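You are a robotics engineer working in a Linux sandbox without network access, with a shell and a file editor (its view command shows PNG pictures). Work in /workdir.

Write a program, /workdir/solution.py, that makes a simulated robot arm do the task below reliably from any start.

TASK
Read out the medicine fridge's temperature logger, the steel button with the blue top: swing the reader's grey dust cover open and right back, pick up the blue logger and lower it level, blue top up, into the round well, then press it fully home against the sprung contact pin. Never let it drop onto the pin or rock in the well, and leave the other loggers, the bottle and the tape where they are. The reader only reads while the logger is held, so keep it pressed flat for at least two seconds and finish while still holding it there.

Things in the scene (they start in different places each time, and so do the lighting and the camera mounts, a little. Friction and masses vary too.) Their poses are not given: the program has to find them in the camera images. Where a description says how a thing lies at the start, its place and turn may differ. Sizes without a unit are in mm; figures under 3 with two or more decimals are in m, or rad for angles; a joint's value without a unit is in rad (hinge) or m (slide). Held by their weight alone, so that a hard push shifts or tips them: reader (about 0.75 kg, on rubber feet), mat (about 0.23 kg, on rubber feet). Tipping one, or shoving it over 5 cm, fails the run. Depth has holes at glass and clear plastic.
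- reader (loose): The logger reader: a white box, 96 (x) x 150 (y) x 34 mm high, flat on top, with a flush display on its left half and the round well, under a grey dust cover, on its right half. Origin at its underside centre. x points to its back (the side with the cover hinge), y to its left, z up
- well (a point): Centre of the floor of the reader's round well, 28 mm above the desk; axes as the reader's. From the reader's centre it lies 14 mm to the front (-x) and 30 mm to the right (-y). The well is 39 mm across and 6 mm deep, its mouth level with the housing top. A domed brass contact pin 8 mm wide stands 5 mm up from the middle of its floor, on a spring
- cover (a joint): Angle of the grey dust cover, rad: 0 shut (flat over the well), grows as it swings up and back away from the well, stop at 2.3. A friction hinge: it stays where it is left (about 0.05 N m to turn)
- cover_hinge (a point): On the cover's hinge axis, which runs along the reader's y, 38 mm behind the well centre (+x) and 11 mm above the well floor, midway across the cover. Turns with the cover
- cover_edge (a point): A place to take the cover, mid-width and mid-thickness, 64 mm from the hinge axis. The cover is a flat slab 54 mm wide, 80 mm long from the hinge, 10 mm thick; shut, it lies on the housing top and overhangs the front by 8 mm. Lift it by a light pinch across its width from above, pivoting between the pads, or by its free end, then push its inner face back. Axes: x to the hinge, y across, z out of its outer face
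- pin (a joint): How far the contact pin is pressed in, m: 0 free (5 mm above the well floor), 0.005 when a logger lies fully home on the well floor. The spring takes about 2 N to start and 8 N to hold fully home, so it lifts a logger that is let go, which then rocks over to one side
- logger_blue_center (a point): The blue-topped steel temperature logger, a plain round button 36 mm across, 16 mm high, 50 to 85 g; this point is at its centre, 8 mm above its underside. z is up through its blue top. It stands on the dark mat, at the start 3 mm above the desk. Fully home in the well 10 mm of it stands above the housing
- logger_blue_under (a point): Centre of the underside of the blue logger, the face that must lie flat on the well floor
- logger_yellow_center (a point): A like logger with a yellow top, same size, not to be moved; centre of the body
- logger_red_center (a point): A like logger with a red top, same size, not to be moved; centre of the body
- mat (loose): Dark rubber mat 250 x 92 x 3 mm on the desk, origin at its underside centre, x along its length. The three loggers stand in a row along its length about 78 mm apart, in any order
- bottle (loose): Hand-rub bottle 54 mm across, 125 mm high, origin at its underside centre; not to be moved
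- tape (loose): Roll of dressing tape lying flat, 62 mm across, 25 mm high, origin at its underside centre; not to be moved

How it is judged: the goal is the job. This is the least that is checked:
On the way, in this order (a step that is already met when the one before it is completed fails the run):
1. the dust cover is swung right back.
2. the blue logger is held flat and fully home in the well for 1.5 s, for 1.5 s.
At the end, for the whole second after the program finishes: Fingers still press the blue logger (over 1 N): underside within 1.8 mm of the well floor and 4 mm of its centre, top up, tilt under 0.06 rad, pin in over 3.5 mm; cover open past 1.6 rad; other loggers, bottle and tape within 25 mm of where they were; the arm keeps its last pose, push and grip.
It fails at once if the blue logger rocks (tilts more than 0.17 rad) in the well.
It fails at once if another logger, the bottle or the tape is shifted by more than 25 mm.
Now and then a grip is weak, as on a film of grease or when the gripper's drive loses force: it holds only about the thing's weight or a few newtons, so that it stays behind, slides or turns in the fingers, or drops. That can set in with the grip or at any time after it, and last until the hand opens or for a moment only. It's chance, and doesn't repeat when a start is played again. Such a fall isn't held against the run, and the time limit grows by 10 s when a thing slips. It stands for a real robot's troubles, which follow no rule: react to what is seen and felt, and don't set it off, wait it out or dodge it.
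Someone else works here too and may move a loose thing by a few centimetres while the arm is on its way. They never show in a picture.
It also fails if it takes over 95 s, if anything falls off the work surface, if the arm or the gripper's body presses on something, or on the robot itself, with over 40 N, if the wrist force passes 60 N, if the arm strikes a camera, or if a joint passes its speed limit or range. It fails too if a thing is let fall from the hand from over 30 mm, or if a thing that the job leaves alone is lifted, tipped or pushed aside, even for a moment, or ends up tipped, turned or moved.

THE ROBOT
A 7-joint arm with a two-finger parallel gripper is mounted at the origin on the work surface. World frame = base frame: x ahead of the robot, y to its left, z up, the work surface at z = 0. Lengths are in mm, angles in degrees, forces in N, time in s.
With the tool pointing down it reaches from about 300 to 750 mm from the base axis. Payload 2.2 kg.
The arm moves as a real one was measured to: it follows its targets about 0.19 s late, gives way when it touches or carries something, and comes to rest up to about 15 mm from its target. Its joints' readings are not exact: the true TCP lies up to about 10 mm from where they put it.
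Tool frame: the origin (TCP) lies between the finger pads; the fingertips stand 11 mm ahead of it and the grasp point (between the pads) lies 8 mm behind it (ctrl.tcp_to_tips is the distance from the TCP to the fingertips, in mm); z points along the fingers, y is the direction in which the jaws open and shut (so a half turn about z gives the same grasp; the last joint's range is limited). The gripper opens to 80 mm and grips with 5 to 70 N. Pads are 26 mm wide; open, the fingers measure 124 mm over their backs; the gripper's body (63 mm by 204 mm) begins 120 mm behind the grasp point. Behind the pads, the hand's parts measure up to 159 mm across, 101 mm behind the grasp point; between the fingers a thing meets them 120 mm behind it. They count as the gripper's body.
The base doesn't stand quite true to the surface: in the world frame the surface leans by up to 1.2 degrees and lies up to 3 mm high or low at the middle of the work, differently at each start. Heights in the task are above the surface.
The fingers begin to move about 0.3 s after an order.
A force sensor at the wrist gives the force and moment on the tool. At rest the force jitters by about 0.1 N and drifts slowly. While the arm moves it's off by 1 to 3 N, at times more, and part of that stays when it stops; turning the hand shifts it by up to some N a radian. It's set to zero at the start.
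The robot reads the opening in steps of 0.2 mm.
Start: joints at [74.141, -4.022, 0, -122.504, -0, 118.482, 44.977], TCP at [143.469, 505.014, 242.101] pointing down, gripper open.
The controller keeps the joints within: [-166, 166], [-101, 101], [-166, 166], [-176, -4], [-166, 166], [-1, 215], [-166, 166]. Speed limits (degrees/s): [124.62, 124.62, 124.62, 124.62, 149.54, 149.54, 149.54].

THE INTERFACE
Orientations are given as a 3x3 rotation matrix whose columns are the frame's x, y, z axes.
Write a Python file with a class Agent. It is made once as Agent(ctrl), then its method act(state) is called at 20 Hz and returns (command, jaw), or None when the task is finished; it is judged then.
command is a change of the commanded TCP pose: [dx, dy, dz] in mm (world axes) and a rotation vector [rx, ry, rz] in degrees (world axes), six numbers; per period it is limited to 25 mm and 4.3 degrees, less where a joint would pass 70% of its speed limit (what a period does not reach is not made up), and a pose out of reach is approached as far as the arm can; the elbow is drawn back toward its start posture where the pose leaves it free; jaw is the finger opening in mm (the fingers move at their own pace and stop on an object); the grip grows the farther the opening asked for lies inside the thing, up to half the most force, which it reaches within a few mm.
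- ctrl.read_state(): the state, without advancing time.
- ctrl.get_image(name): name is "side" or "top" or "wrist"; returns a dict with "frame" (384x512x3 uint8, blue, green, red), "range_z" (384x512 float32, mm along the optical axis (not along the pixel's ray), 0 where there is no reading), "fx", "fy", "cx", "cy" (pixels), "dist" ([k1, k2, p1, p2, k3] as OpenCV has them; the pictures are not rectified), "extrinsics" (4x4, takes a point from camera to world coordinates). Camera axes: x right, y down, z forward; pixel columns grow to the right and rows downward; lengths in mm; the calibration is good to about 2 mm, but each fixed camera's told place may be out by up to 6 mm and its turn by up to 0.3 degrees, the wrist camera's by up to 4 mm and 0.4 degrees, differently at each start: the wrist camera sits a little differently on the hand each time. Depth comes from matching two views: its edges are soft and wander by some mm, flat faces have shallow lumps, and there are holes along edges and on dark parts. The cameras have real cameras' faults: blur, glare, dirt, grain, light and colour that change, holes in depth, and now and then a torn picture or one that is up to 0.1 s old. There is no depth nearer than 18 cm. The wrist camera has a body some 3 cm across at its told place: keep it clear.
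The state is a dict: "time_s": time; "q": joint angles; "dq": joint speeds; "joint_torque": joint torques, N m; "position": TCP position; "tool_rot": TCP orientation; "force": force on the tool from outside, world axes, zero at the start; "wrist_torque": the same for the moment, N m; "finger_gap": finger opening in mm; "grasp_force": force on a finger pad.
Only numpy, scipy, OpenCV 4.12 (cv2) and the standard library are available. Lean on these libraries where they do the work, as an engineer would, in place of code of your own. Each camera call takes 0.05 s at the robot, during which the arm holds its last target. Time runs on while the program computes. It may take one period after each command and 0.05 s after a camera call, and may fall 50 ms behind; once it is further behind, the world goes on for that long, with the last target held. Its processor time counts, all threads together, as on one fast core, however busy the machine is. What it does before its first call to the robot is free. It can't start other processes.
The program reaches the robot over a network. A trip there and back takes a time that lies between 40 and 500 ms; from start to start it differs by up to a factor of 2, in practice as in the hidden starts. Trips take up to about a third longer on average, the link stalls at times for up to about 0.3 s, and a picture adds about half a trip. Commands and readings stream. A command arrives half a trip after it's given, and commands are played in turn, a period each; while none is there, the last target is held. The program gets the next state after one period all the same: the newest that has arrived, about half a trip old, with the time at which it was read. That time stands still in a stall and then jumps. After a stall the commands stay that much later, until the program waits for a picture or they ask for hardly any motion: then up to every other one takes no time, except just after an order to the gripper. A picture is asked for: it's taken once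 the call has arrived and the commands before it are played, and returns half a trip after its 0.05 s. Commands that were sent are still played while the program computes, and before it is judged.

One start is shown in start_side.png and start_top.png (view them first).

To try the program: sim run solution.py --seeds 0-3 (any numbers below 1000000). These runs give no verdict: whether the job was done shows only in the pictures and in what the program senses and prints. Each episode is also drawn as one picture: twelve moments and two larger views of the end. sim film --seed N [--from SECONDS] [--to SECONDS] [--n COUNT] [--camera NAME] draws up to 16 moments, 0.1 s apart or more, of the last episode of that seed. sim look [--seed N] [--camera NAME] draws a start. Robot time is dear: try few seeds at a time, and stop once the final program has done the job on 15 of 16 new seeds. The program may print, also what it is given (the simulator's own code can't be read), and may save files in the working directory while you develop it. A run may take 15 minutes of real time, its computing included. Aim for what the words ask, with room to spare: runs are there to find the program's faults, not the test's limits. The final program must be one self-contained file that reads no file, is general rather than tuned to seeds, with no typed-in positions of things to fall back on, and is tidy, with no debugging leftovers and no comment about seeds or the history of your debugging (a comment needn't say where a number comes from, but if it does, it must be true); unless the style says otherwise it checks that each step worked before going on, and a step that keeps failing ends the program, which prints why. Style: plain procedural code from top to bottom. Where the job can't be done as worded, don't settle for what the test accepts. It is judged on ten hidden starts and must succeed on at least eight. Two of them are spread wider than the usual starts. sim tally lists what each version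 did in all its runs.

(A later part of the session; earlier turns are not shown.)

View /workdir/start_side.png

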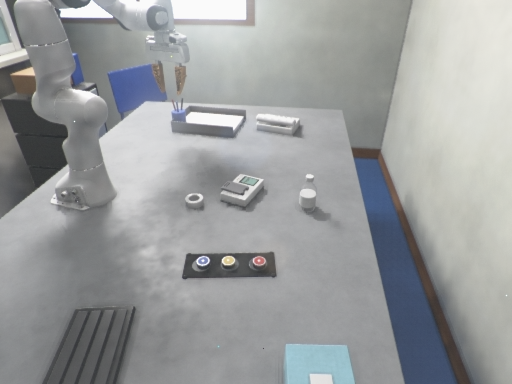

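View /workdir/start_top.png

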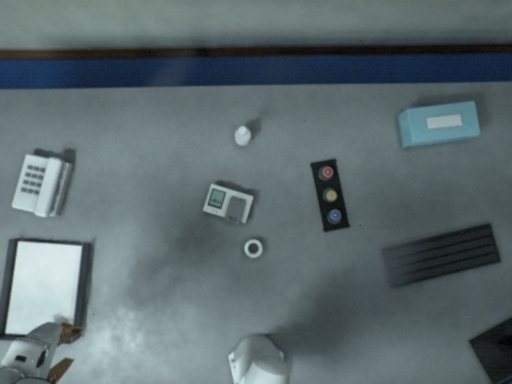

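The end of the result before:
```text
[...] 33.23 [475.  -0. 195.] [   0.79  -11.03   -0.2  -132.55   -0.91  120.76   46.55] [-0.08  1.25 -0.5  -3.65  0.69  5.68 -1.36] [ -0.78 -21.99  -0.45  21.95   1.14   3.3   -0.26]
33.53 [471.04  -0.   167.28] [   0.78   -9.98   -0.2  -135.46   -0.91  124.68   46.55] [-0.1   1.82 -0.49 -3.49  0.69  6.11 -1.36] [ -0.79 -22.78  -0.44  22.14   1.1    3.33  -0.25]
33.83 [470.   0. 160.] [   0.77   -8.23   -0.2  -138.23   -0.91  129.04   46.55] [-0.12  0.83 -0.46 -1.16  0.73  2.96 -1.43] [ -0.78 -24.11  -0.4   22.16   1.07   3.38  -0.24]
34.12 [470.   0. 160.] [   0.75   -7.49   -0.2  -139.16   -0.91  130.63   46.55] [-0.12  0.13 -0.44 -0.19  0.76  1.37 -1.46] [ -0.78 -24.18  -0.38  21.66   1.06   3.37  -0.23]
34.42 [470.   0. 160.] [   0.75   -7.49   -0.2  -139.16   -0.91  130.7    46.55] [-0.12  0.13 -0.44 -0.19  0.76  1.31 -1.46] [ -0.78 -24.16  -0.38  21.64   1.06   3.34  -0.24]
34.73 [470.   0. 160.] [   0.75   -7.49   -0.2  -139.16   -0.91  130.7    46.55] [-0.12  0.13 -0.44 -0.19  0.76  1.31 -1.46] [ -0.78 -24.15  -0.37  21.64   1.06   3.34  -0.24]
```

```bash
cd /workdir; cat > dev/v3.py <<'EOF'
import pickle,glob,numpy as np,cv2
from kin import *
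np.set_printoptions(precision=2,suppress=True,linewidth=200)
log,imgs=pickle.load(open(glob.glob('data/p1_*')[0],'rb'))
for i in range(240,len(log),6):
    st=log[i][0]; _,p,R,j=log[i-3]
    J=jac(st['q'],st['position']);e=np.r_[(p-st['position'])/1000,Rot.from_matrix(R@st['tool_rot'].T).as_rotvec()]
    eq=np.linalg.pinv(J)@e
    Jf=jac(st['q'],st['position']-st['tool_rot'][:,2]*194.3)
    K=Jf.T@np.diag([750,750,750,15,15,15])@Jf+np.diag([40,30,50,25,35,25,10])
    tau=K@eq
    dq=(log[min(i+2,len(log)-1)][0]['q']-log[i-2][0]['q'])/.2
    print('%.2f'%st['time_s'],tau,dq,(st['joint_torque']-tau))
EOF
python3 dev/v3.py
```

```text
14.12 [-0.16 -1.78 -0.34  0.3   0.79  0.47  0.16] [-0. -0. -0.  0. -0.  0.  0.] [  0.1  -23.33   0.51  22.57   0.62   2.52   0.13]
14.43 [-0.16 -1.77 -0.34  0.3   0.79  0.47  0.16] [ 0.  0. -0. -0. -0. -0. -0.] [  0.13 -23.34   0.47  22.57   0.62   2.51   0.13]
14.73 [-7.63 -1.91 -8.36  0.09 -0.1   0.39 -0.25] [-1.75  0.   -2.84 -0.01  0.   -0.   -1.02] [  4.52 -23.27   5.16  22.7    0.96   2.57   0.04]
15.03 [-0.86 -1.86 -1.2   0.19  0.3   0.44 -0.42] [-1.28  0.   -0.48 -0.   -0.    0.   -0.87] [  0.9  -23.34   1.26  22.6    0.69   2.52   0.11]
15.32 [-0.79 -1.86 -1.12  0.2   0.31  0.44 -0.42] [ 0.  0. -0. -0.  0.  0. -0.] [  0.49 -23.33   1.09  22.6    0.68   2.53   0.13]
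15.63 [-0.78 -1.86 -1.12  0.2   0.31  0.44 -0.42] [ 0. -0. -0. -0.  0.  0. -0.] [  0.41 -23.33   1.18  22.59   0.71   2.53   0.13]
15.91 [-0.77 -7.36 -1.1   5.88  0.31  0.03 -0.43] [-0.   -5.95 -0.    2.34  0.   -2.92 -0.  ] [  0.35 -18.54   1.22  18.74   0.71   1.84   0.12]
16.23 [-0.72 -1.68 -1.11  1.69  0.31 -0.51 -0.43] [ 0.   -0.64 -0.    0.    0.   -0.41 -0.  ] [  0.27 -22.14   1.3   22.25   0.72   2.41   0.12]
16.52 [-0.72 -1.69 -1.11  1.71  0.31 -0.49 -0.43] [-0.   -0.   -0.    0.   -0.   -0.01 -0.  ] [  0.21 -22.23   1.35  22.27   0.74   2.41   0.12]
16.83 [-0.73  2.18 -1.13 -2.2   0.31 -0.5  -0.43] [ 0.    0.05  0.   -0.52  0.    0.   -0.  ] [  0.17 -26.1    1.43  26.19   0.75   2.42   0.12]
17.12 [-0.74  1.47 -1.13 -0.7   0.29  0.76 -0.42] [ 0.    2.5   0.   -2.65 -0.    1.5   0.  ] [  0.15 -25.     1.47  24.35   0.76   2.7    0.12]
17.43 [-0.75  0.07 -1.12  0.52  0.29  0.95 -0.42] [ 0.   0.   0.  -0.  -0.   0.1 -0. ] [  0.11 -23.37   1.5   22.61   0.77   2.38   0.11]
17.73 [-0.75  0.07 -1.12  0.51  0.29  0.94 -0.42] [ 0.  0.  0.  0.  0.  0. -0.] [  0.08 -23.37   1.53  22.62   0.77   2.4    0.1 ]
18.03 [-0.75  0.24 -1.12  0.75  0.3   1.   -0.42] [-0.   -0.    0.   -0.   -0.    0.19  0.  ] [  0.05 -23.39   1.57  22.53   0.78   2.34   0.11]
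18.33 [-0.75  0.45 -1.13  0.94  0.3   1.02 -0.42] [ 0.   -0.    0.    0.   -0.    0.21 -0.  ] [  0.04 -23.45   1.6   22.48   0.78   2.32   0.11]
18.63 [-0.76  0.62 -1.13  1.14  0.3   1.05 -0.42] [-0.    0.06 -0.   -0.   -0.    0.19  0.  ] [  0.02 -23.51   1.63  22.44   0.78   2.3    0.11]
18.93 [-0.76  0.76 -1.14  1.73  0.3   1.16 -0.42] [ 0.    0.3  -0.   -0.   -0.    0.35 -0.  ] [ -0.   -23.72   1.66  22.1    0.78   2.19   0.1 ]
19.23 [-0.77  0.65 -1.15  2.12  0.31  1.2  -0.42] [-0.    0.28  0.    0.   -0.    0.36  0.  ] [ -0.   -23.59   1.69  22.04   0.78   2.16   0.11]
19.53 [-0.76  0.58 -1.14  2.44  0.31  1.23 -0.43] [-0.02  0.42  0.    0.38 -0.    0.11 -0.01] [ -0.02 -23.55   1.7   21.88   0.78   2.13   0.11]
19.82 [-0.74  0.59 -1.11  2.43  0.32  1.21 -0.43] [-0.03  0.73  0.    0.78  0.    0.   -0.02] [ -0.04 -23.69   1.7   21.84   0.78   2.13   0.12]
20.13 [-0.73  0.54 -1.1   2.36  0.32  1.18 -0.43] [-0.02  0.65 -0.    0.67 -0.    0.   -0.02] [ -0.05 -23.81   1.72  21.89   0.78   2.15   0.11]
20.43 [-0.71  0.34 -1.07  2.06  0.33  1.08 -0.43] [-0.02  0.55 -0.    0.53 -0.    0.   -0.02] [ -0.07 -23.76   1.71  22.19   0.77   2.25   0.11]
20.72 [-0.7   0.13 -1.05  1.81  0.33  1.   -0.42] [-0.01  0.   -0.    0.   -0.   -0.   -0.01] [ -0.09 -23.71   1.71  22.25   0.77   2.28   0.11]
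21.03 [-0.68 -0.02 -1.03  1.55  0.33  0.93 -0.42] [-0.01  0.    0.    0.   -0.    0.   -0.01] [ -0.1  -23.74   1.72  22.25   0.77   2.29   0.11]
21.33 [-0.67 -0.18 -1.02  1.29  0.33  0.85 -0.42] [-0.01  0.   -0.   -0.   -0.   -0.   -0.01] [ -0.11 -23.69   1.72  22.33   0.78   2.33   0.11]
21.62 [-0.66 -0.34 -1.    1.04  0.33  0.77 -0.42] [-0.01  0.   -0.   -0.    0.   -0.   -0.01] [ -0.13 -23.67   1.71  22.4    0.79   2.37   0.11]
21.93 [-0.65 -0.65 -0.99  0.52  0.33  0.62 -0.42] [-0.01  0.    0.    0.   -0.    0.   -0.01] [ -0.14 -23.47   1.71  22.75   0.78   2.48   0.11]
22.23 [-0.64 -0.81 -0.98  0.27  0.32  0.54 -0.42] [-0.01 -0.    0.   -0.   -0.    0.   -0.01] [ -0.14 -23.56   1.71  22.68   0.79   2.49   0.11]
22.53 [-0.63 -0.98 -0.97  0.03  0.32  0.47 -0.42] [-0.01 -0.   -0.   -0.09  0.   -0.   -0.  ] [ -0.15 -23.55   1.71  22.76   0.79   2.52   0.1 ]
22.83 [-0.62 -1.3  -0.96  0.    0.32  0.46 -0.42] [-0.01 -0.    0.   -0.28 -0.   -0.   -0.  ] [ -0.16 -23.48   1.71  22.81   0.8    2.55   0.11]
23.13 [-0.38 -1.41 -0.7   0.17  0.36  0.5  -0.39] [-0.   -0.    0.28 -0.   -0.   -0.   -0.  ] [ -0.31 -23.37   1.5   22.63   0.78   2.52   0.11]
23.43 [ 0.03 -1.4  -0.25  0.17  0.45  0.5  -0.33] [ 0.    0.    0.34  0.    0.    0.   -0.  ] [ -0.68 -23.37   0.99  22.64   0.73   2.51   0.1 ]
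23.73 [ 0.06 -1.4  -0.2   0.17  0.49  0.5  -0.28] [ 0.   -0.    0.34  0.    0.    0.    0.  ] [ -0.5  -23.37   1.1   22.64   0.73   2.51   0.11]
24.03 [ 0.07 -1.4  -0.19  0.17  0.52  0.51 -0.24] [ 0.   -0.    0.34  0.   -0.    0.    0.  ] [ -0.44 -23.37   1.03  22.64   0.73   2.51   0.12]
24.32 [ 0.1  -1.39 -0.15  0.18  0.56  0.51 -0.2 ] [ 0.    0.    0.37 -0.    0.    0.    0.  ] [ -0.42 -23.37   0.93  22.64   0.72   2.51   0.13]
24.63 [ 0.09 -1.39 -0.15  0.18  0.6   0.51 -0.15] [ 0.    0.    0.35  0.   -0.   -0.   -0.  ] [ -0.34 -23.37   0.87  22.64   0.7    2.51   0.13]
24.93 [ 0.54 -1.38  0.34  0.19  0.68  0.51 -0.09] [ 0.    0.    0.28  0.    0.    0.   -0.  ] [ -0.68 -23.37   0.37  22.63   0.64   2.51   0.1 ]
25.23 [ 0.61 -1.38  0.42  0.2   0.72  0.51 -0.05] [ 0.  -0.   0.3  0.   0.   0.  -0. ] [ -0.51 -23.37   0.43  22.63   0.64   2.5    0.12]
25.52 [-0.06 -1.38 -0.3   0.19  0.67  0.51 -0.05] [-0.   -0.    0.04 -0.   -0.   -0.   -0.  ] [ -0.06 -23.37   0.77  22.64   0.67   2.51   0.12]
25.83 [-0.46 -1.39 -0.72  0.19  0.63  0.51 -0.07] [-0.  0.  0. -0. -0. -0.  0.] [  0.13 -23.37   0.92  22.64   0.68   2.51   0.12]
26.12 [-0.86 -1.39 -1.15  0.18  0.58  0.5  -0.09] [-0.  0. -0. -0.  0.  0.  0.] [  0.31 -23.37   1.07  22.64   0.7    2.51   0.13]
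26.43 [-1.65 -1.4  -2.    0.17  0.49  0.5  -0.12] [-0.07  0.    0.   -0.    0.   -0.    0.  ] [  0.88 -23.35   1.66  22.65   0.76   2.51   0.14]
26.73 [-1.74 -1.4  -2.1   0.17  0.46  0.5  -0.17] [-0.29  0.    0.   -0.   -0.   -0.    0.  ] [  0.86 -23.36   1.51  22.64   0.73   2.51   0.12]
27.03 [-1.73 -1.4  -2.11  0.16  0.44  0.5  -0.22] [-0.62 -0.   -0.    0.    0.    0.   -0.  ] [  0.9  -23.36   1.46  22.64   0.72   2.52   0.11]
27.33 [-1.71 -1.4  -2.11  0.16  0.42  0.5  -0.27] [-0.41  0.   -0.    0.    0.    0.    0.  ] [  0.95 -23.36   1.44  22.64   0.72   2.51   0.11]
27.62 [-1.7  -1.41 -2.11  0.16  0.41  0.5  -0.32] [-0.39  0.   -0.    0.    0.   -0.   -0.  ] [  0.96 -23.35   1.42  22.64   0.73   2.51   0.11]
27.92 [-1.7  -1.79 -2.12  0.54  0.39  0.5  -0.37] [-0.28 -0.   -0.   -0.    0.   -0.   -0.  ] [  0.97 -22.97   1.39  22.27   0.71   2.51   0.12]
28.23 [-1.61 -2.19 -2.04  0.93  0.39  0.5  -0.37] [-0. -0. -0.  0. -0.  0. -0.] [  0.84 -22.98   1.32  22.29   0.72   2.46   0.13]
28.53 [-1.61 -2.54 -2.03  1.28  0.39  0.49 -0.37] [-0.02 -0.2  -0.    0.    0.    0.   -0.  ] [  0.82 -22.79   1.33  22.14   0.72   2.41   0.13]
28.83 [-1.58 -2.49 -2.01  1.34  0.4   0.41 -0.38] [-0.02 -0.4   0.   -0.    0.   -0.    0.  ] [  0.79 -22.66   1.34  22.11   0.72   2.4    0.12]
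29.13 [-1.56 -2.42 -1.99  1.39  0.4   0.33 -0.38] [-0.02 -0.36  0.   -0.    0.   -0.    0.  ] [  0.77 -22.64   1.35  22.11   0.72   2.39   0.13]
29.43 [-1.54 -2.79 -1.97  1.86  0.4   0.26 -0.38] [-0.02 -0.34  0.    0.   -0.   -0.    0.  ] [  0.76 -22.21   1.36  21.73   0.72   2.4    0.13]
29.73 [-1.52 -2.77 -1.95  1.95  0.4   0.19 -0.38] [-0.02 -0.38 -0.   -0.   -0.    0.    0.  ] [  0.73 -22.34   1.36  21.89   0.72   2.37   0.13]
30.03 [-1.5  -2.73 -1.94  2.03  0.4   0.12 -0.38] [-0.01 -0.36  0.   -0.    0.    0.    0.  ] [  0.71 -22.28   1.37  21.9    0.72   2.35   0.12]
30.33 [-1.48 -2.69 -1.93  2.1   0.41  0.05 -0.38] [-0.01 -0.36  0.    0.    0.   -0.   -0.  ] [  0.7  -22.22   1.37  21.88   0.72   2.34   0.13]
30.63 [-1.47 -2.11 -1.92  1.58  0.41  0.01 -0.39] [-0.01 -0.   -0.   -0.    0.   -0.   -0.  ] [  0.68 -22.56   1.37  22.16   0.72   2.4    0.13]
30.93 [-1.46 -1.33 -1.91  0.81  0.41  0.01 -0.39] [-0.01 -0.   -0.   -0.   -0.   -0.    0.  ] [  0.68 -23.12   1.39  22.71   0.73   2.44   0.12]
31.23 [-1.45 -0.94 -1.9   0.42  0.41  0.01 -0.39] [-0.01  0.    0.    0.    0.    0.    0.  ] [  0.66 -23.12   1.38  22.68   0.73   2.49   0.12]
31.53 [-1.45 -0.56 -1.89  0.05  0.41  0.02 -0.39] [-0.01 -0.   -0.   -0.07  0.    0.   -0.  ] [  0.66 -23.25   1.39  22.83   0.73   2.53   0.12]
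31.82 [-1.44 -0.33 -1.88 -0.1   0.41  0.08 -0.39] [-0.   -0.   -0.   -0.36 -0.    0.    0.  ] [  0.65 -23.41   1.39  22.99   0.73   2.57   0.12]
32.12 [-1.43 -0.27 -1.88 -0.01  0.4   0.21 -0.39] [-0.01  0.    0.   -0.37  0.    0.   -0.  ] [  0.65 -23.4    1.4   22.94   0.74   2.53   0.13]
32.41 [-1.42  0.23 -1.87 -0.37  0.4   0.32 -0.39] [-0.    0.   -0.   -0.32 -0.    0.    0.  ] [  0.64 -23.82   1.4   23.29   0.74   2.52   0.13]
32.73 [-1.42  0.32 -1.87 -0.32  0.4   0.43 -0.38] [-0.   -0.    0.   -0.33 -0.    0.    0.  ] [  0.63 -23.68   1.4   23.09   0.74   2.52   0.12]
33.03 [-1.42  1.58 -1.86 -1.67  0.4   0.51 -0.38] [-0.    0.    0.   -0.84  0.    0.11  0.  ] [  0.62 -24.71   1.4   24.28   0.74   2.59   0.12]
33.33 [-1.42  7.49 -1.86 -7.81  0.39  0.57 -0.37] [-0.    2.6   0.   -9.04 -0.   11.7  -0.  ] [  0.63 -29.43   1.4   29.76   0.74   2.73   0.12]
33.63 [-1.46  6.89 -1.84 -6.86  0.41  0.69 -0.36] [ -0.06   6.18  -0.   -10.22   0.    15.82  -0.  ] [  0.67 -30.17   1.42  29.02   0.69   2.66   0.11]
33.92 [-1.46  1.6  -1.79 -1.23  0.44  0.92 -0.36] [-0.05  3.5   0.   -4.36  0.    7.4  -0.  ] [  0.67 -26.09   1.4   23.44   0.63   2.47   0.12]
34.23 [-1.44  0.02 -1.77  0.35  0.45  0.92 -0.36] [-0.   -0.   -0.   -0.   -0.    0.31 -0.  ] [  0.66 -24.19   1.38  21.28   0.61   2.42   0.13]
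34.52 [-1.44  0.04 -1.77  0.33  0.45  0.91 -0.36] [-0.    0.    0.    0.    0.    0.01 -0.  ] [  0.67 -24.2    1.39  21.31   0.62   2.43   0.14]
```

```bash
cd /workdir; cat > dev/probe2.py <<'EOF'
import sys; sys.path.insert(0,'/workdir/dev')
EOF
sed -e '/def run(s)/,$d' -e 's/p1_/p2_/' dev/probe1.py > dev/probe2.py; cat >> dev/probe2.py <<'EOF'
    def run(s):
        D=np.diag([1.,-1,-1])
        for c in ([330,250,60],[540,260,60]):
            c=np.array(c,float)
            yield from s.go(c,D,2.5)
            yield from s.wait(3)
            er=np.r_[c[:2]/np.hypot(*c[:2]),0]; et=np.cross([0,0,1],er); ez=np.array([0,0,1.])
            for d in (er,ez,er+ez,er-ez,et):
                yield from s.go(c+18*d,D,1.0)
                yield from s.wait(.4)
                yield from s.go(c-18*d,D,1.6)
                yield from s.wait(.4)
                yield from s.go(c,D,1.0)
                yield from s.wait(.5)
        # dither
        for A in (4,8):
            for k in range(40):
                v=np.array([[1,1,1],[-1,-1,-1],[1,1,-1],[-1,-1,1]][k%4])*A
                yield from s.go(c+v[0]*er+.6*v[1]*et+.7*v[2]*ez,D,.05)
            yield from s.go(c,D,.05)
            yield from s.wait(.6)
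        s.jaw=30
        yield from s.go([450,260,35],D,1.5)
        yield from s.wait(1)
        s.snap('wrist')
        for k in range(100):
            yield from s.go(s.p-[0,0,.6],D,.05)
        yield from s.wait(1)
        s.snap('wrist')
        yield from s.go([450,260,35],D,2)
        yield from s.wait(.5)
EOF
time sim run dev/probe2.py --seeds 1 | grep -v "^     "
```

```text
seed 1: ran (78.21 s)
  peaks (forces smoothed over 0.04 s; joint_speed as a share of its limit): {'wrist_N': 29.14, 'joint_speed': 0.19}
  printed:
    ['Unreachable', 'get_image', 'read_state', 'tcp_to_tips'] 11.0
    {'time_s': 0.0, 'q': array([ 7.41407731e+01, -4.08252166e+00,  4.36012057e-05, -1.22729592e+02,
seed 1 drawn, picture: /workdir/pics/film_2_1.png
1 run

real	0m42.295s
user	0m0.024s
sys	0m0.009s
```

```bash
cd /workdir; cat > dev/plot.py <<'EOF'
import numpy as np,cv2
def plot(panels,fn,W=1500,H=220):
    out=[]
    cols=[(0,0,220),(0,160,0),(220,0,0),(0,160,200),(200,0,200),(200,160,0),(90,90,90)]
    for name,t,Y,*lim in panels:
        Y=np.array(Y,float).reshape(len(t),-1); t=np.array(t)
        im=np.full((H,W,3),255,np.uint8); lo,hi=lim[0] if lim else (np.nanmin(Y),np.nanmax(Y)+1e-6)
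        X=lambda t_:(50+(t_-t[0])/(t[-1]-t[0])*(W-60)); Z=lambda y:(H-15-(np.clip(y,lo,hi)-lo)/(hi-lo)*(H-30))
        def ticks(a,b,n):
            s=10**np.floor(np.log10((b-a)/n)); s*=[k for k in (1,2,5,10) if (b-a)/(s*k)<=n][0]
            return np.arange(np.ceil(a/s)*s,b+1e-9,s)
        for y in ticks(lo,hi,10): cv2.line(im,(50,int(Z(y))),(W,int(Z(y))),(225,)*3); cv2.putText(im,'%g'%round(y,4),(2,int(Z(y))+4),0,.38,(0,0,0))
        for x in ticks(t[0],t[-1],35): cv2.line(im,(int(X(x)),0),(int(X(x)),H),(225,)*3); cv2.putText(im,'%g'%round(x,3),(int(X(x))-8,H-3),0,.38,(0,0,0))
        for k in range(Y.shape[1]): cv2.polylines(im,[np.int32(np.c_[X(t),Z(np.nan_to_num(Y[:,k]))]*16)],False,cols[k%7],1,cv2.LINE_AA,4)
        cv2.putText(im,name,(60,14),0,.5,(0,0,0)); out.append(im)
    cv2.imwrite(fn,np.vstack(out))
EOF
cat > dev/v4.py <<'EOF'
import pickle,glob,numpy as np,cv2
from kin import *; from plot import plot
log,imgs=pickle.load(open(glob.glob('data/p2_*')[0],'rb'))
t=np.array([l[0]['time_s'] for l in log]);P=np.array([l[0]['position'] for l in log]);C=np.array([l[1] for l in log]);F=np.array([l[0]['force'] for l in log])
Rr=np.array([np.degrees(Rot.from_matrix(l[0]['tool_rot']@l[2].T).as_rotvec()) for l in log]);Q=np.array([l[0]['q'] for l in log])
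m=t>33
plot([('cmd-pos',t[m],(C-P)[m],(-25,25)),('pos',t[m],(P-[540,260,60])[m],(-25,25)),('rot',t[m],Rr[m]),('F',t[m],F[m],(-8,8)),('F',t[m],F[m]),('dq',t[m],np.array([l[0]['dq'] for l in log])[m],(-8,8))],'m.png')
np.set_printoptions(precision=2,suppress=True,linewidth=200)
for i in np.where(t>69.5)[0][::3]: print('%.2f'%t[i],C[i],P[i],F[i],Rr[i],log[i][0]['wrist_torque'])
EOF
python3 dev/v4.py
```

View /workdir/m.png

```text
69.55 [450.  260.   16.4] [446.81 257.23  23.58] [-4.8   0.31  0.43] [-0.31  0.98  0.18] [ 0.08  0.01 -0.02]
69.68 [450.  260.   14.6] [446.73 257.25  21.83] [-4.78  0.34  0.26] [-0.31  0.99  0.18] [ 0.08  0.01 -0.02]
69.84 [450.  260.   12.8] [446.65 257.28  19.85] [-4.64  0.35 -0.01] [-0.31  0.99  0.19] [ 0.08  0.   -0.02]
69.99 [450. 260.  11.] [446.58 257.32  18.06] [-4.54  0.26  0.48] [-0.3   0.99  0.19] [ 0.08  0.01 -0.02]
70.14 [450.  260.    9.2] [446.61 257.38  16.81] [-5.39 -0.87  3.95] [-0.29  0.98  0.19] [-0.13  0.36 -0.02]
70.30 [450.  260.    7.4] [446.62 257.4   16.81] [-5.39 -0.73  3.88] [-0.29  0.97  0.19] [-0.1   0.3  -0.01]
70.45 [450.  260.    5.6] [446.63 257.39  16.78] [-5.54 -0.61  4.38] [-0.28  0.96  0.19] [-0.14  0.37 -0.02]
70.60 [450.  260.    3.8] [446.63 257.41  16.67] [-5.93 -1.01  5.5 ] [-0.27  0.93  0.19] [-0.21  0.48 -0.02]
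70.75 [450. 260.   2.] [446.63 257.42  16.58] [-6.19 -1.21  6.65] [-0.25  0.91  0.19] [-0.26  0.59 -0.01]
70.90 [450.  260.    0.2] [446.64 257.42  16.5 ] [-6.64 -1.29  8.  ] [-0.24  0.88  0.19] [-0.34  0.7  -0.01]
71.05 [450.  260.   -1.6] [446.64 257.42  16.41] [-6.93 -1.49  9.36] [-0.23  0.86  0.19] [-0.4   0.8  -0.01]
71.20 [450.  260.   -3.4] [446.64 257.43  16.33] [-7.18 -1.85 10.57] [-0.21  0.84  0.19] [-0.48  0.93 -0.01]
71.34 [450.  260.   -5.2] [446.65 257.43  16.26] [-7.43 -1.88 11.8 ] [-0.2   0.82  0.19] [-0.53  1.03 -0.01]
71.49 [450. 260.  -7.] [446.64 257.44  16.18] [-7.88 -2.05 12.92] [-0.19  0.8   0.2 ] [-0.59  1.14 -0.01]
71.65 [450.  260.   -8.8] [446.65 257.45  16.1 ] [-7.98 -2.4  14.25] [-0.18  0.77  0.2 ] [-0.67  1.26 -0.01]
71.79 [450.  260.  -10.6] [446.65 257.45  16.03] [-8.31 -2.57 15.61] [-0.16  0.75  0.2 ] [-0.73  1.36 -0.  ]
71.95 [450.  260.  -12.4] [446.65 257.46  15.95] [-8.71 -2.66 16.98] [-0.15  0.73  0.2 ] [-0.8   1.49 -0.  ]
72.07 [450.  260.  -14.2] [446.65 257.46  15.9 ] [-8.9  -2.97 18.02] [-0.14  0.72  0.2 ] [-0.85  1.58  0.  ]
72.23 [450. 260. -16.] [446.65 257.46  15.82] [-9.37 -3.02 19.55] [-0.13  0.7   0.2 ] [-0.93  1.7   0.  ]
72.40 [450.  260.  -17.8] [446.64 257.47  15.75] [-9.96 -3.46 20.71] [-0.12  0.68  0.2 ] [-1.    1.83  0.  ]
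72.54 [450.  260.  -19.6] [446.64 257.47  15.69] [-10.21  -3.5   22.08] [-0.11  0.66  0.2 ] [-1.07  1.93  0.  ]
72.70 [450.  260.  -21.4] [446.65 257.47  15.62] [-10.45  -3.75  23.36] [-0.1   0.64  0.2 ] [-1.14  2.06  0.01]
72.85 [450.  260.  -23.2] [446.65 257.48  15.56] [-10.68  -4.04  24.73] [-0.09  0.62  0.2 ] [-1.2   2.17  0.01]
73.00 [450. 260. -25.] [446.64 257.48  15.49] [-11.27  -4.31  26.08] [-0.08  0.61  0.2 ] [-1.27  2.29  0.01]
73.14 [450. 260. -25.] [446.64 257.48  15.43] [-11.63  -4.46  27.15] [-0.07  0.59  0.2 ] [-1.34  2.39  0.01]
73.30 [450. 260. -25.] [446.64 257.48  15.39] [-11.9   -4.72  28.18] [-0.06  0.58  0.2 ] [-1.39  2.49  0.01]
73.44 [450. 260. -25.] [446.64 257.48  15.39] [-11.89  -4.65  28.16] [-0.06  0.58  0.2 ] [-1.39  2.48  0.01]
73.58 [450. 260. -25.] [446.64 257.48  15.39] [-11.79  -4.75  28.23] [-0.06  0.58  0.2 ] [-1.4   2.48  0.01]
73.69 [450. 260. -25.] [446.64 257.48  15.39] [-11.91  -4.62  28.32] [-0.06  0.58  0.2 ] [-1.4   2.49  0.01]
73.89 [450. 260. -25.] [446.64 257.48  15.39] [-11.85  -4.66  28.24] [-0.06  0.58  0.2 ] [-1.4   2.48  0.01]
74.31 [450.   260.   -24.89] [446.64 257.48  15.39] [-11.76  -4.65  28.16] [-0.06  0.58  0.2 ] [-1.41  2.48  0.01]
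74.46 [450.   260.   -23.32] [446.64 257.49  15.39] [-12.04  -4.84  28.05] [-0.06  0.58  0.2 ] [-1.4   2.48  0.01]
74.62 [450.   260.   -20.13] [446.63 257.49  15.39] [-11.87  -4.77  28.14] [-0.06  0.58  0.2 ] [-1.41  2.48  0.01]
74.76 [450.   260.   -15.63] [446.64 257.49  15.39] [-12.    -4.77  28.23] [-0.06  0.58  0.2 ] [-1.4   2.48  0.01]
74.92 [450.   260.   -10.11] [446.69 257.51  15.48] [-11.87  -4.56  26.61] [-0.06  0.57  0.2 ] [-1.4   2.46  0.  ]
75.07 [450.   260.    -3.88] [446.77 257.57  15.64] [-11.63  -4.66  24.01] [-0.05  0.55  0.2 ] [-1.39  2.4   0.01]
75.22 [450.   260.     2.75] [446.81 257.58  15.84] [-10.94  -4.22  20.31] [-0.04  0.54  0.2 ] [-1.26  2.17  0.01]
75.37 [450.   260.     9.48] [446.82 257.6   16.06] [-10.29  -3.75  16.15] [-0.03  0.52  0.2 ] [-1.13  1.92  0.01]
75.50 [450.   260.    16.02] [446.88 257.64  16.28] [-9.53 -3.34 12.82] [-0.02  0.5   0.2 ] [-0.99  1.65 -0.  ]
75.67 [450.   260.    22.04] [447.03 257.74  16.58] [-8.01 -2.34  7.97] [-0.01  0.47  0.2 ] [-0.73  1.2  -0.01]
75.80 [450.   260.    27.25] [447.16 257.85  16.86] [-6.36 -1.13  3.8 ] [0.01 0.45 0.21] [-0.37  0.59 -0.01]
75.97 [450.   260.    31.35] [447.45 258.25  17.43] [-4.41  0.33  0.02] [0.04 0.39 0.23] [ 0.06  0.04 -0.02]
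76.12 [450.   260.    34.04] [448.65 259.38  19.71] [-4.89  0.09  0.16] [0.17 0.16 0.28] [ 0.06  0.05 -0.03]
76.24 [450. 260.  35.] [450.21 260.4   22.98] [-4.68  0.18  0.19] [ 0.33 -0.14  0.29] [ 0.07  0.04 -0.02]
76.42 [450. 260.  35.] [451.13 260.89  27.15] [-4.44  0.16 -0.03] [ 0.42 -0.31  0.29] [ 0.06  0.05 -0.02]
76.57 [450. 260.  35.] [451.33 261.    29.02] [-4.56  0.18  0.44] [ 0.44 -0.34  0.29] [ 0.05  0.05 -0.02]
76.71 [450. 260.  35.] [451.31 260.98  29.25] [-4.44 -0.11  0.03] [ 0.43 -0.34  0.29] [ 0.05  0.06 -0.02]
```

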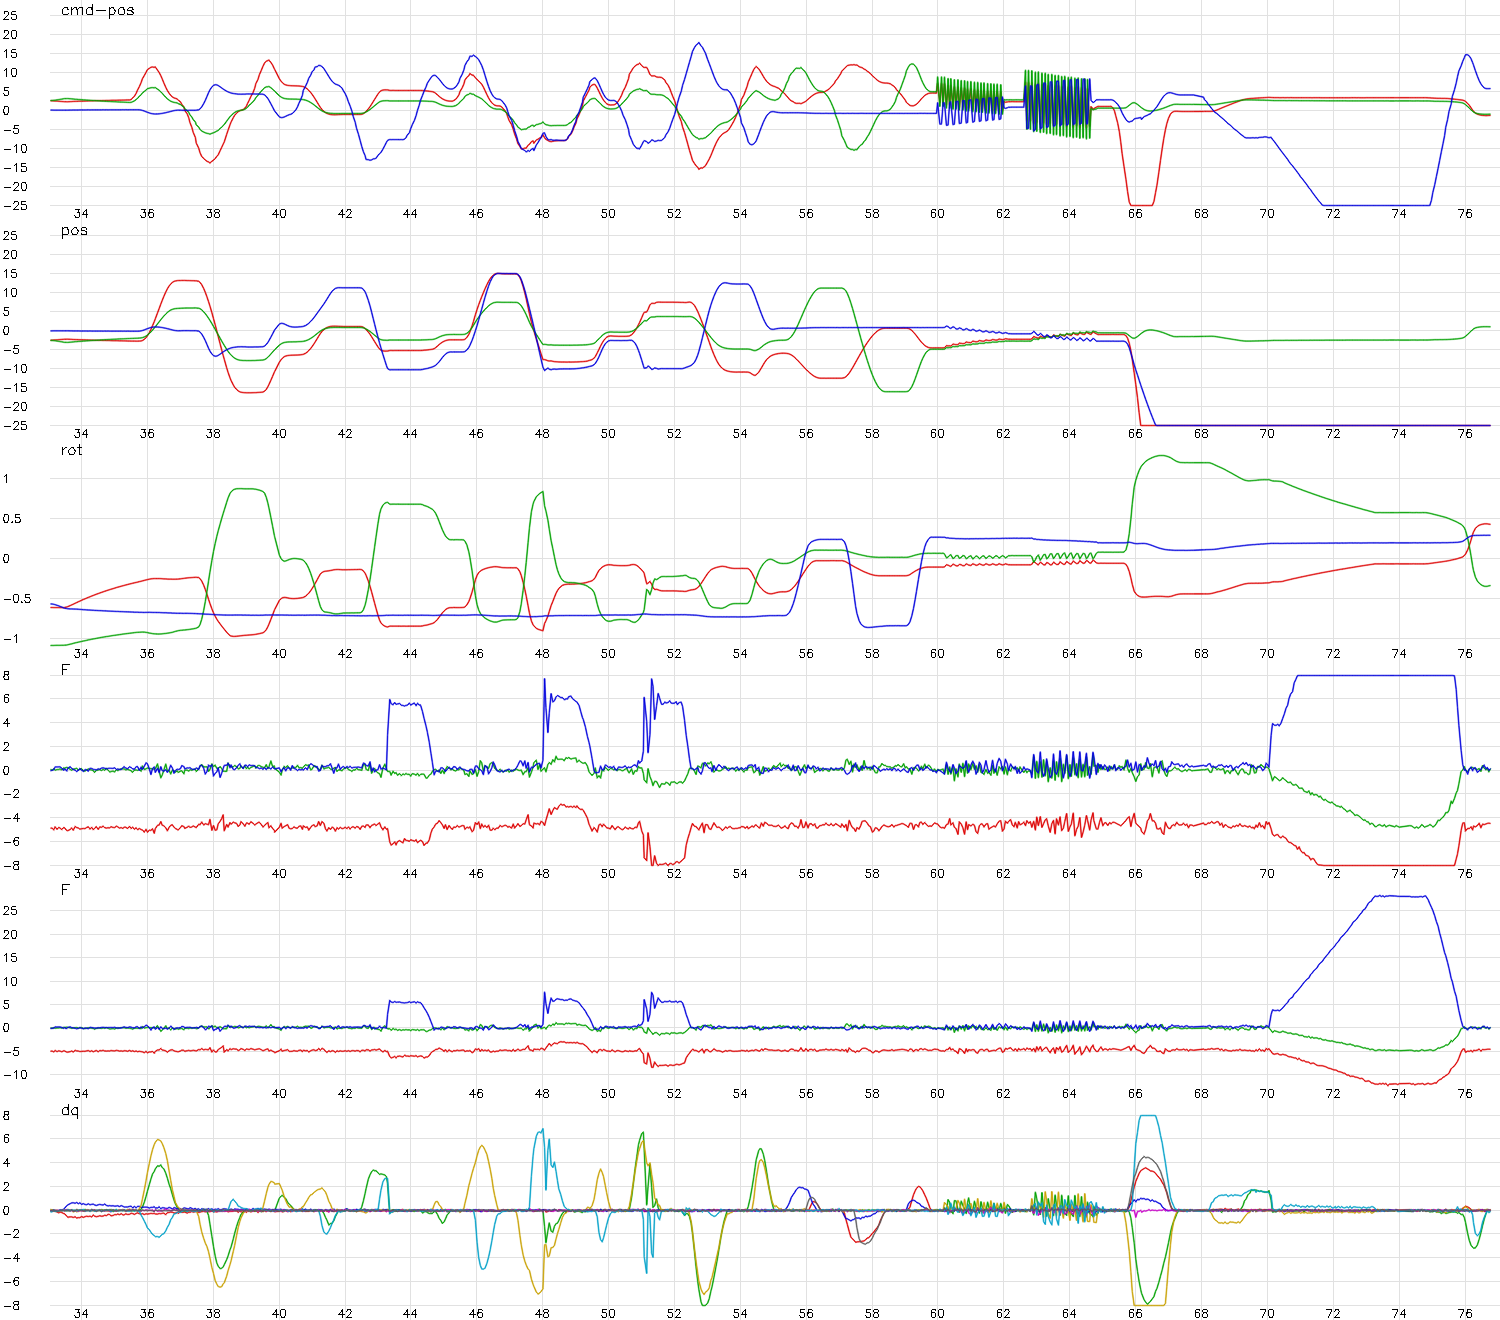

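```bash
cd /workdir; cat > dev/fit.py <<'EOF'
import pickle,glob,numpy as np
from kin import *; from plot import plot
from scipy.signal import lfilter
np.set_printoptions(precision=3,suppress=True,linewidth=200)
logs=[pickle.load(open(glob.glob(f'data/p{k}_*')[0],'rb'))[0] for k in (1,2)]
def build(delay,back):
    A=[];b=[];meta=[]
    for li,log in enumerate(logs):
        C=np.array([l[1] for l in log]);idx=np.arange(len(log))
        Cd=np.c_[[np.interp(idx-delay,idx,C[:,k]) for k in range(3)]].T
        for i in range(130,len(log)):
            st=log[i][0]
            if abs(st['force'][2])>1.2 or (li==1 and (59<st['time_s']<68 or 29<st['time_s']<35)) or abs(st['dq']).max()>4: continue
            if np.abs(C[i]-C[i-6]).max()>9: continue
            J=jac(st['q'],st['position']);e=np.r_[(Cd[i]-st['position'])/1000,Rot.from_matrix(log[i][2]@st['tool_rot'].T).as_rotvec()]
            eq=np.linalg.pinv(J)@e; dq=np.radians(st['dq'])
            Jf=jac(st['q'],st['position']-st['tool_rot'][:,2]*back)
            q=np.radians(st['q']);a2=q[1];a4=q[1]-q[3];a6=a4-q[5]
            G=np.zeros((7,6))
            G[1]=[np.sin(a2),np.cos(a2),np.sin(a4),np.cos(a4),np.sin(a6),1];G[3,2:]=-G[1,2:];G[5,4:]=-G[1,4:]
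            X=np.c_[Jf[:3].T@Jf[:3]@eq,Jf[3:].T@Jf[3:]@eq,np.diag(eq)[:,[1,3,5]],-Jf[:3].T@Jf[:3]@dq,-Jf[3:].T@Jf[3:]@dq,-np.diag(dq)[:,[1,3,5]],G,np.eye(7)[:,[1,3]]]
            A.append(X[[1,3,5]]);b.append(st['joint_torque'][[1,3,5]]);meta.append((eq,dq,Jf))
    return np.array(A),np.array(b),meta
if __name__=='__main__':
  for back in (0,100,194.3):
    for delay in (3,4,5):
        A,b,m=build(delay,back);x=np.linalg.lstsq(A.reshape(-1,A.shape[2]),b.ravel(),rcond=None)[0]
        print(back,delay,(A@x-b).std(0),x[:10])
EOF
python3 dev/fit.py
```

```text
0 3 [0.155 0.17  0.117] [174.585 -30.933  51.556  25.563  29.023   5.753   0.508  11.124   7.571   3.925]
0 4 [0.123 0.157 0.113] [188.927 -22.317  53.082  26.021  28.366  -0.335   1.715  10.432   6.932   2.665]
0 5 [0.154 0.177 0.113] [192.355 -15.508  53.348  26.014  27.408 -10.801   3.541   8.534   5.851   0.994]
100 3 [0.132 0.133 0.089] [250.591 -30.565  43.623  24.398  28.21   21.383   0.498  10.034   7.004   4.008]
100 4 [0.076 0.099 0.086] [284.366 -27.304  43.978  24.115  27.342  17.046   1.233   9.552   6.037   2.759]
100 5 [0.11  0.123 0.092] [301.737 -25.374  43.669  23.446  26.171   5.291   2.451   8.165   4.688   1.105]
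194.3 3 [0.12  0.112 0.052] [321.264 -11.948  32.822  26.612  26.522  37.041   1.047   7.664   7.625   3.892]
194.3 4 [0.04  0.043 0.026] [380.527 -10.071  30.697  26.036  25.265  36.414   1.552   7.048   6.337   2.694]
194.3 5 [0.079 0.073 0.031] [420.748 -10.92   28.569  24.817  23.727  25.54    2.287   6.015   4.509   1.131]
```

```bash
cd /workdir; cat > dev/fit2.py <<'EOF'
from fit import *
for back in (170,194.3,220,250,301.3):
    for delay in (3.8,4.1):
        A,b,m=build(delay,back);x=np.linalg.lstsq(A.reshape(-1,A.shape[2]),b.ravel(),rcond=None)[0]
        print(back,delay,(A@x-b).std(0),x[:10])
A,b,m=build(4,194.3);x=np.linalg.lstsq(A.reshape(-1,A.shape[2]),b.ravel(),rcond=None)[0]
tau=A[:,:,:10]@x[:10];dq=np.degrees([k[1] for k in m])[:,[1,3,5]];n=np.arange(len(tau))
P=[]
for j in range(3):
    P.append((f'j{2*j+2}',n,np.c_[np.where(dq[:,j]>.25,tau[:,j],0),np.where(dq[:,j]<-.25,tau[:,j],0),tau[:,j]]))
    for s in (1,-1): k=s*dq[:,j]>.25; print(j,s,np.percentile(tau[k,j],[10,50,90]))
plot(P,'m.png',H=300)
EOF
python3 dev/fit2.py
```

View /workdir/m.png

```text
170 3.8 [0.057 0.059 0.039] [351.44  -17.931  34.544  25.061  26.189  33.424   1.304   7.953   6.331   3.012]
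170 4.1 [0.04  0.047 0.038] [365.863 -18.107  34.03   24.763  25.777  31.827   1.494   7.706   5.881   2.583]
194.3 3.8 [0.053 0.054 0.029] [369.593  -9.952  31.189  26.223  25.57   37.141   1.446   7.213   6.642   2.968]
194.3 4.1 [0.035 0.039 0.025] [385.703 -10.005  30.479  25.93   25.125  35.762   1.62    6.959   6.166   2.547]
220 3.8 [0.056 0.06  0.046] [379.352   1.39   28.137  28.04   24.89   38.891   1.574   6.5     7.155   2.911]
220 4.1 [0.039 0.046 0.043] [396.29    1.789  27.268  27.801  24.417  37.627   1.74    6.237   6.662   2.502]
250 3.8 [0.068 0.075 0.084] [374.519  17.651  25.793  30.825  24.152  37.119   1.63    5.93    7.936   2.854]
250 4.1 [0.056 0.066 0.083] [390.654  18.94   24.867  30.701  23.669  35.75    1.794   5.668   7.433   2.465]
301.3 3.8 [0.106 0.107 0.145] [325.049  47.422  25.945  36.244  23.35   24.437   1.358   6.032   9.293   2.874]
301.3 4.1 [0.102 0.104 0.146] [335.877  50.44   25.308  36.34   22.93   22.396   1.529   5.818   8.774   2.537]
0 1 [0.177 0.708 1.004]
0 -1 [-1.845 -1.283 -0.812]
1 1 [0.872 1.224 1.619]
1 -1 [-0.801 -0.36   0.011]
2 1 [0.404 0.492 0.556]
2 -1 [-0.429 -0.369 -0.284]
```

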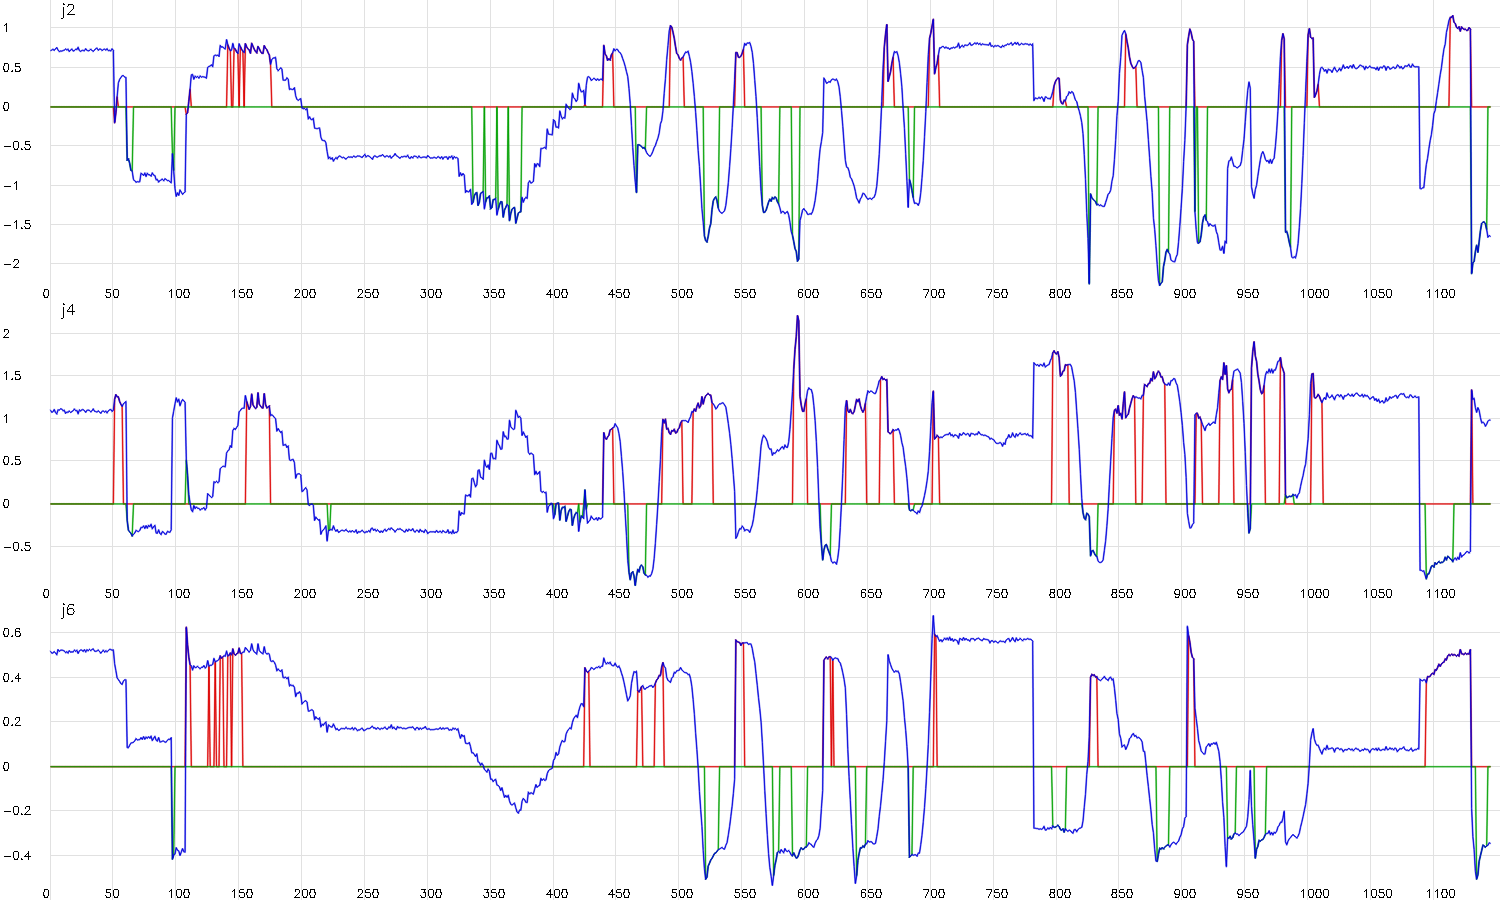

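```bash
cd /workdir; cat > dev/armsim.py <<'EOF'
# home-made arm model from the fitted numbers, for tuning the servo
import numpy as np
from kin import *
LM=[(4.97,(0.004,0.002,-0.048),(.70,.70,.009)),(.647,(-.003,-.029,.003),(.008,.028,.026)),(3.23,(.0275,.039,-.0665),(.037,.036,.011)),(3.59,(-.053,.104,.027),(.026,.02,.028)),(1.226,(-.012,.041,-.038),(.036,.029,.009)),(1.667,(.06,-.014,-.0105),(.002,.004,.005)),(1.8,(0,0,.12),(.02,.02,.006))]
TT=np.eye(4);TT[:3,:3]=Rot.from_euler('z',-45,degrees=True).as_matrix();TT[2,3]=301.3
def fk(q): T=frames(q)[-1]@TT; return T[:3,3],T[:3,:3]
def mass(q):
    F=frames(q);M=np.eye(7)*.1
    for i,(m,c,I) in enumerate(LM):
        J=jac(q,F[i][:3,:3]@np.array(c)*1000+F[i][:3,3]);J[:,i+1:]=0;R=F[i][:3,:3]
        M+=m*J[:3].T@J[:3]+J[3:].T@R@np.diag(I)@R.T@J[3:]
    return M
def ik(q,p,R,n=3):
    for _ in range(n):
        p0,R0=fk(q);q=q+np.degrees(np.linalg.pinv(jac(q,p0))@np.r_[(p-p0)/1000,Rot.from_matrix(R@R0.T).as_rotvec()])
    return q
class Sim:
    def __init__(s,p,R,delay=3,fs=1,seed=0):
        r=np.random.default_rng(seed)
        s.q=ik(np.array([np.degrees(np.arctan2(p[1],p[0])),10,0,-135,0,145,45.]),p,R,20);s.qc=s.q.copy();s.v=np.zeros(7);s.p=p.copy();s.R=R.copy()
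        s.f=np.array([.4,1,.8,.8,.7,.43,.3])*fs;s.b=np.array([.2,.4,.2,.4,.2,.06,.02])*r.uniform(-1,1,7);s.Q=[np.zeros(6)]*delay;s.t=0
    def state(s):
        p,R=fk(s.q);return dict(time_s=s.t,q=s.q.copy(),position=p,tool_rot=R,force=np.zeros(3),dq=np.degrees(s.v))
    def step(s,c):
        s.Q.append(c);c=s.Q.pop(0);s.p=s.p+c[:3];s.R=Rot.from_rotvec(c[3:],degrees=True).as_matrix()@s.R;q0=s.qc;s.qc=ik(s.qc,s.p,s.R,2)
        p,R=fk(s.q);J=jac(s.q,p-R[:,2]*194.3);t=J[3:,1]
        K=390*J[:3].T@J[:3]+J[3:].T@(5*np.eye(3)-15*np.outer(t,t))@J[3:]+np.diag([40,30,50,25,35,25,10])
        D=37*J[:3].T@J[:3]+1.6*J[3:].T@J[3:]+np.diag([4,7,5,6,3,2.5,1]);M=mass(s.q);h=.005
        A=np.linalg.inv(M+h*D);fr=np.zeros(7)
        for k in range(10):
            v=A@(M@s.v+h*(K@np.radians(q0+(s.qc-q0)*(k+1)/10-s.q)+s.b+fr))
            for it in range(4):
                for i in range(7):
                    n=np.clip(fr[i]-v[i]/(h*A[i,i]),-s.f[i],s.f[i]);v+=h*A[:,i]*(n-fr[i]);fr[i]=n
            s.v=v;s.q=s.q+np.degrees(v)*h
        s.t+=.05
EOF
cat > dev/tune.py <<'EOF'
import sys
from armsim import *; from plot import plot
FR=np.array([1,.8,.43])
def slack(st,want,share,eps):
    q=np.radians(st['q']);p=st['position'];rad=np.r_[p[:2]/np.hypot(*p[:2]),0];tan=np.cross([0,0,1],rad)
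    B=np.zeros((3,6));B[0,:3]=rad;B[1,2]=1;B[2,3:]=tan
    J=B@jac(st['q'],p)[:,[1,3,5]];Jf=B@jac(st['q'],p-st['tool_rot'][:,2]*194.3)[:,[1,3,5]]
    K=Jf.T@np.diag([390,390,-10])@Jf+np.diag([30,25,25])
    S=np.r_[[1e-3]*3,[1]*3]
    s=np.clip(np.linalg.solve(J,B@(want*S))/np.radians(eps),-1,1)
    o=(B.T@J@np.linalg.solve(K,FR*s))/S
    o[:3]+=tan*2.8*np.clip(want[:3]@tan/(eps*8),-1,1)
    return o*share
def run(c,delay,fs,share,ki,eps,lag,seed,tv=.3,rw=1,kr=1):
    D=np.diag([1.,-1,-1]);s=Sim(c,D,delay,fs,seed)
    path=[];marks=[];p=c.copy()
    def go(d,T,W):
        nonlocal p
        n=int(T*20)
        for i in range(1,n+1): u=i/n;path.append(p+np.array(d)*(u*u*(3-2*u)))
        p=p+d;path.extend([p]*int(W*20));marks.append(len(path)-1)
    go([30,30,-30],1,1.2);go([-1.5,1,0],.1,1.2);go([2,-2,0],.1,1.2);go([0,0,-15],1.5,.3);go([0,0,8],.5,1);go([0,0,20],.7,1);go([20,0,-10],1,1);go([0,0,-12],1.5,.1)
    I=np.zeros(6);cp=c.copy();cR=D.copy();E=[];ref=c.copy()
    for k,g in enumerate(path):
        st=s.state();ref+=(path[max(k-lag-delay+3,0)]-ref)*.3
        e=np.r_[ref-st['position'],Rot.from_matrix(D@st['tool_rot'].T).as_rotvec()];v=np.r_[g-path[max(k-1,0)],0,0,0]*20
        I+=np.r_[[ki]*3,[kr]*3]*.05*e
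        w=np.r_[g-st['position'],e[3:]*rw]
        o=I+slack(st,w+v*tv,share,eps)
        tp=g+o[:3];tR=Rot.from_rotvec(o[3:]).as_matrix()@D
        s.step(np.r_[tp-cp,Rot.from_matrix(tR@cR.T).as_rotvec(degrees=True)]);cp,cR=tp,tR;E.append(np.r_[st['position']-g,np.degrees(e[3:])])
    return np.array(E),marks
def score(a):
    out=[];dl=[]
    for seed,(c,delay,fs) in enumerate([([430,0,70],2,1),([580,100,70],3,1.15),([480,-200,70],4,.87),([520,0,70],5,1)]):
        E,m=run(np.array(c,float),delay,fs,*a[:4],seed,*a[4:]);out.append([np.linalg.norm(E[k,:(2 if i in(3,7) else 3)]) for i,k in enumerate(m)])
        dl.append(np.linalg.norm(E[m[2]+15:m[3],:2],axis=1).max())
    return a,np.round(np.mean(out,0),2),np.round(np.mean(out),2),np.round(np.max(out),2),np.round(dl,1)
if __name__=='__main__':
    from multiprocessing import Pool
    G=[(0,1.2,.05,4),(0,2,.05,4)]+[(sh,ki,eps,4,.3,rw,kr) for sh in(.65,.85) for ki in(.8,1.4) for eps in(.05,.12) for rw,kr in((0,0),(0,.7),(1,.7))]
    for r in Pool(4).imap(score,G): print(*r)
EOF
cd dev; OMP_NUM_THREADS=1 python3 tune.py
```

```text
(0, 1.2, 0.05, 4) [1.49 2.49 1.77 1.24 4.1  3.03 0.71 4.29] 2.39 5.14 [0.8 3.2 0.3 1.4]
(0, 2, 0.05, 4) [5.11 1.7  3.5  0.5  8.44 3.35 3.37 4.16] 3.77 9.12 [4.2 2.2 1.  0.8]
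(0.65, 0.8, 0.05, 4, 0.3, 0, 0) [1.25 2.13 0.98 1.73 2.36 1.02 0.58 1.93] 1.5 3.43 [1.5 2.6 1.5 1.4]
(0.65, 0.8, 0.05, 4, 0.3, 0, 0.7) [1.15 2.08 0.6  1.41 2.67 1.51 1.   2.4 ] 1.6 4.35 [2.4 0.8 2.2 0.8]
(0.65, 0.8, 0.05, 4, 0.3, 1, 0.7) [1.25 1.96 0.64 1.27 1.95 2.06 0.88 2.43] 1.55 4.63 [2.2 0.8 2.3 0.6]
(0.65, 0.8, 0.12, 4, 0.3, 0, 0) [1.3  2.13 1.   1.59 2.19 1.12 0.62 1.9 ] 1.48 3.36 [1.4 2.5 1.6 1.1]
(0.65, 0.8, 0.12, 4, 0.3, 0, 0.7) [1.18 2.05 0.87 1.08 2.8  1.56 1.16 2.38] 1.63 4.41 [2.2 0.4 2.1 0.9]
(0.65, 0.8, 0.12, 4, 0.3, 1, 0.7) [1.32 1.92 0.68 1.22 1.9  1.96 0.82 2.53] 1.54 4.76 [2.  0.7 2.2 0.5]
(0.65, 1.4, 0.05, 4, 0.3, 0, 0) [2.79 0.44 1.52 0.56 3.25 1.86 1.99 2.3 ] 1.84 4.26 [2.2 2.7 1.4 1.7]
(0.65, 1.4, 0.05, 4, 0.3, 0, 0.7) [2.69 0.64 1.64 0.61 3.45 1.84 1.9  2.38] 1.89 4.99 [2.8 0.5 2.  0.9]
(0.65, 1.4, 0.05, 4, 0.3, 1, 0.7) [2.52 0.52 1.41 1.   2.84 2.2  1.71 2.3 ] 1.81 4.65 [2.7 0.9 2.  0.9]
(0.65, 1.4, 0.12, 4, 0.3, 0, 0) [2.79 0.57 1.47 0.67 3.11 1.76 1.99 2.28] 1.83 4.11 [2.2 2.7 1.4 1.8]
(0.65, 1.4, 0.12, 4, 0.3, 0, 0.7) [2.67 0.73 1.51 0.74 3.23 1.67 1.83 2.23] 1.83 4.27 [3.7 0.6 2.  1.1]
(0.65, 1.4, 0.12, 4, 0.3, 1, 0.7) [2.5  0.66 1.41 1.13 2.67 1.99 1.65 2.42] 1.8 4.38 [2.7 0.8 2.1 0.9]
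(0.85, 0.8, 0.05, 4, 0.3, 0, 0) [1.62 1.39 0.93 1.12 1.85 0.93 0.95 1.23] 1.25 2.95 [1.3 2.2 1.8 1.7]
(0.85, 0.8, 0.05, 4, 0.3, 0, 0.7) [1.7  1.2  0.99 0.71 1.88 0.89 1.08 1.34] 1.22 2.85 [1.6 0.2 1.7 1.7]
(0.85, 0.8, 0.05, 4, 0.3, 1, 0.7) [1.6  1.27 0.99 0.85 1.4  1.02 0.95 1.17] 1.16 2.46 [1.4 0.9 1.7 1.7]
(0.85, 0.8, 0.12, 4, 0.3, 0, 0) [1.65 0.89 0.71 1.07 1.63 0.92 0.97 1.24] 1.14 2.75 [1.4 2.  1.5 1.6]
(0.85, 0.8, 0.12, 4, 0.3, 0, 0.7) [1.67 0.89 0.81 0.7  1.65 0.96 1.14 1.3 ] 1.14 2.88 [2.  0.2 0.5 1.2]
(0.85, 0.8, 0.12, 4, 0.3, 1, 0.7) [1.6  0.97 0.79 0.77 1.13 0.97 1.05 1.16] 1.05 2.86 [1.7 0.3 0.8 1.3]
(0.85, 1.4, 0.05, 4, 0.3, 0, 0) [2.14 0.7  1.06 0.59 1.99 1.41 1.79 1.44] 1.39 3.75 [0.9 1.9 1.8 1.5]
(0.85, 1.4, 0.05, 4, 0.3, 0, 0.7) [2.01 0.57 1.12 0.86 1.92 1.28 1.85 1.64] 1.41 3.59 [1.  1.6 1.8 1.3]
(0.85, 1.4, 0.05, 4, 0.3, 1, 0.7) [1.94 0.54 1.22 0.84 1.61 0.87 1.53 1.34] 1.24 3.16 [1.1 1.5 1.7 1.3]
(0.85, 1.4, 0.12, 4, 0.3, 0, 0) [2.17 0.52 1.03 0.61 1.77 1.21 1.81 1.59] 1.34 3.78 [1.1 1.8 1.6 1.5]
(0.85, 1.4, 0.12, 4, 0.3, 0, 0.7) [2.01 0.54 0.97 0.61 1.76 0.85 1.78 1.55] 1.26 3.55 [1.4 0.7 1.6 1.1]
(0.85, 1.4, 0.12, 4, 0.3, 1, 0.7) [2.03 0.59 0.95 0.96 1.26 1.05 1.61 1.17] 1.2 3.2 [1.5 0.7 1.6 1.5]
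```

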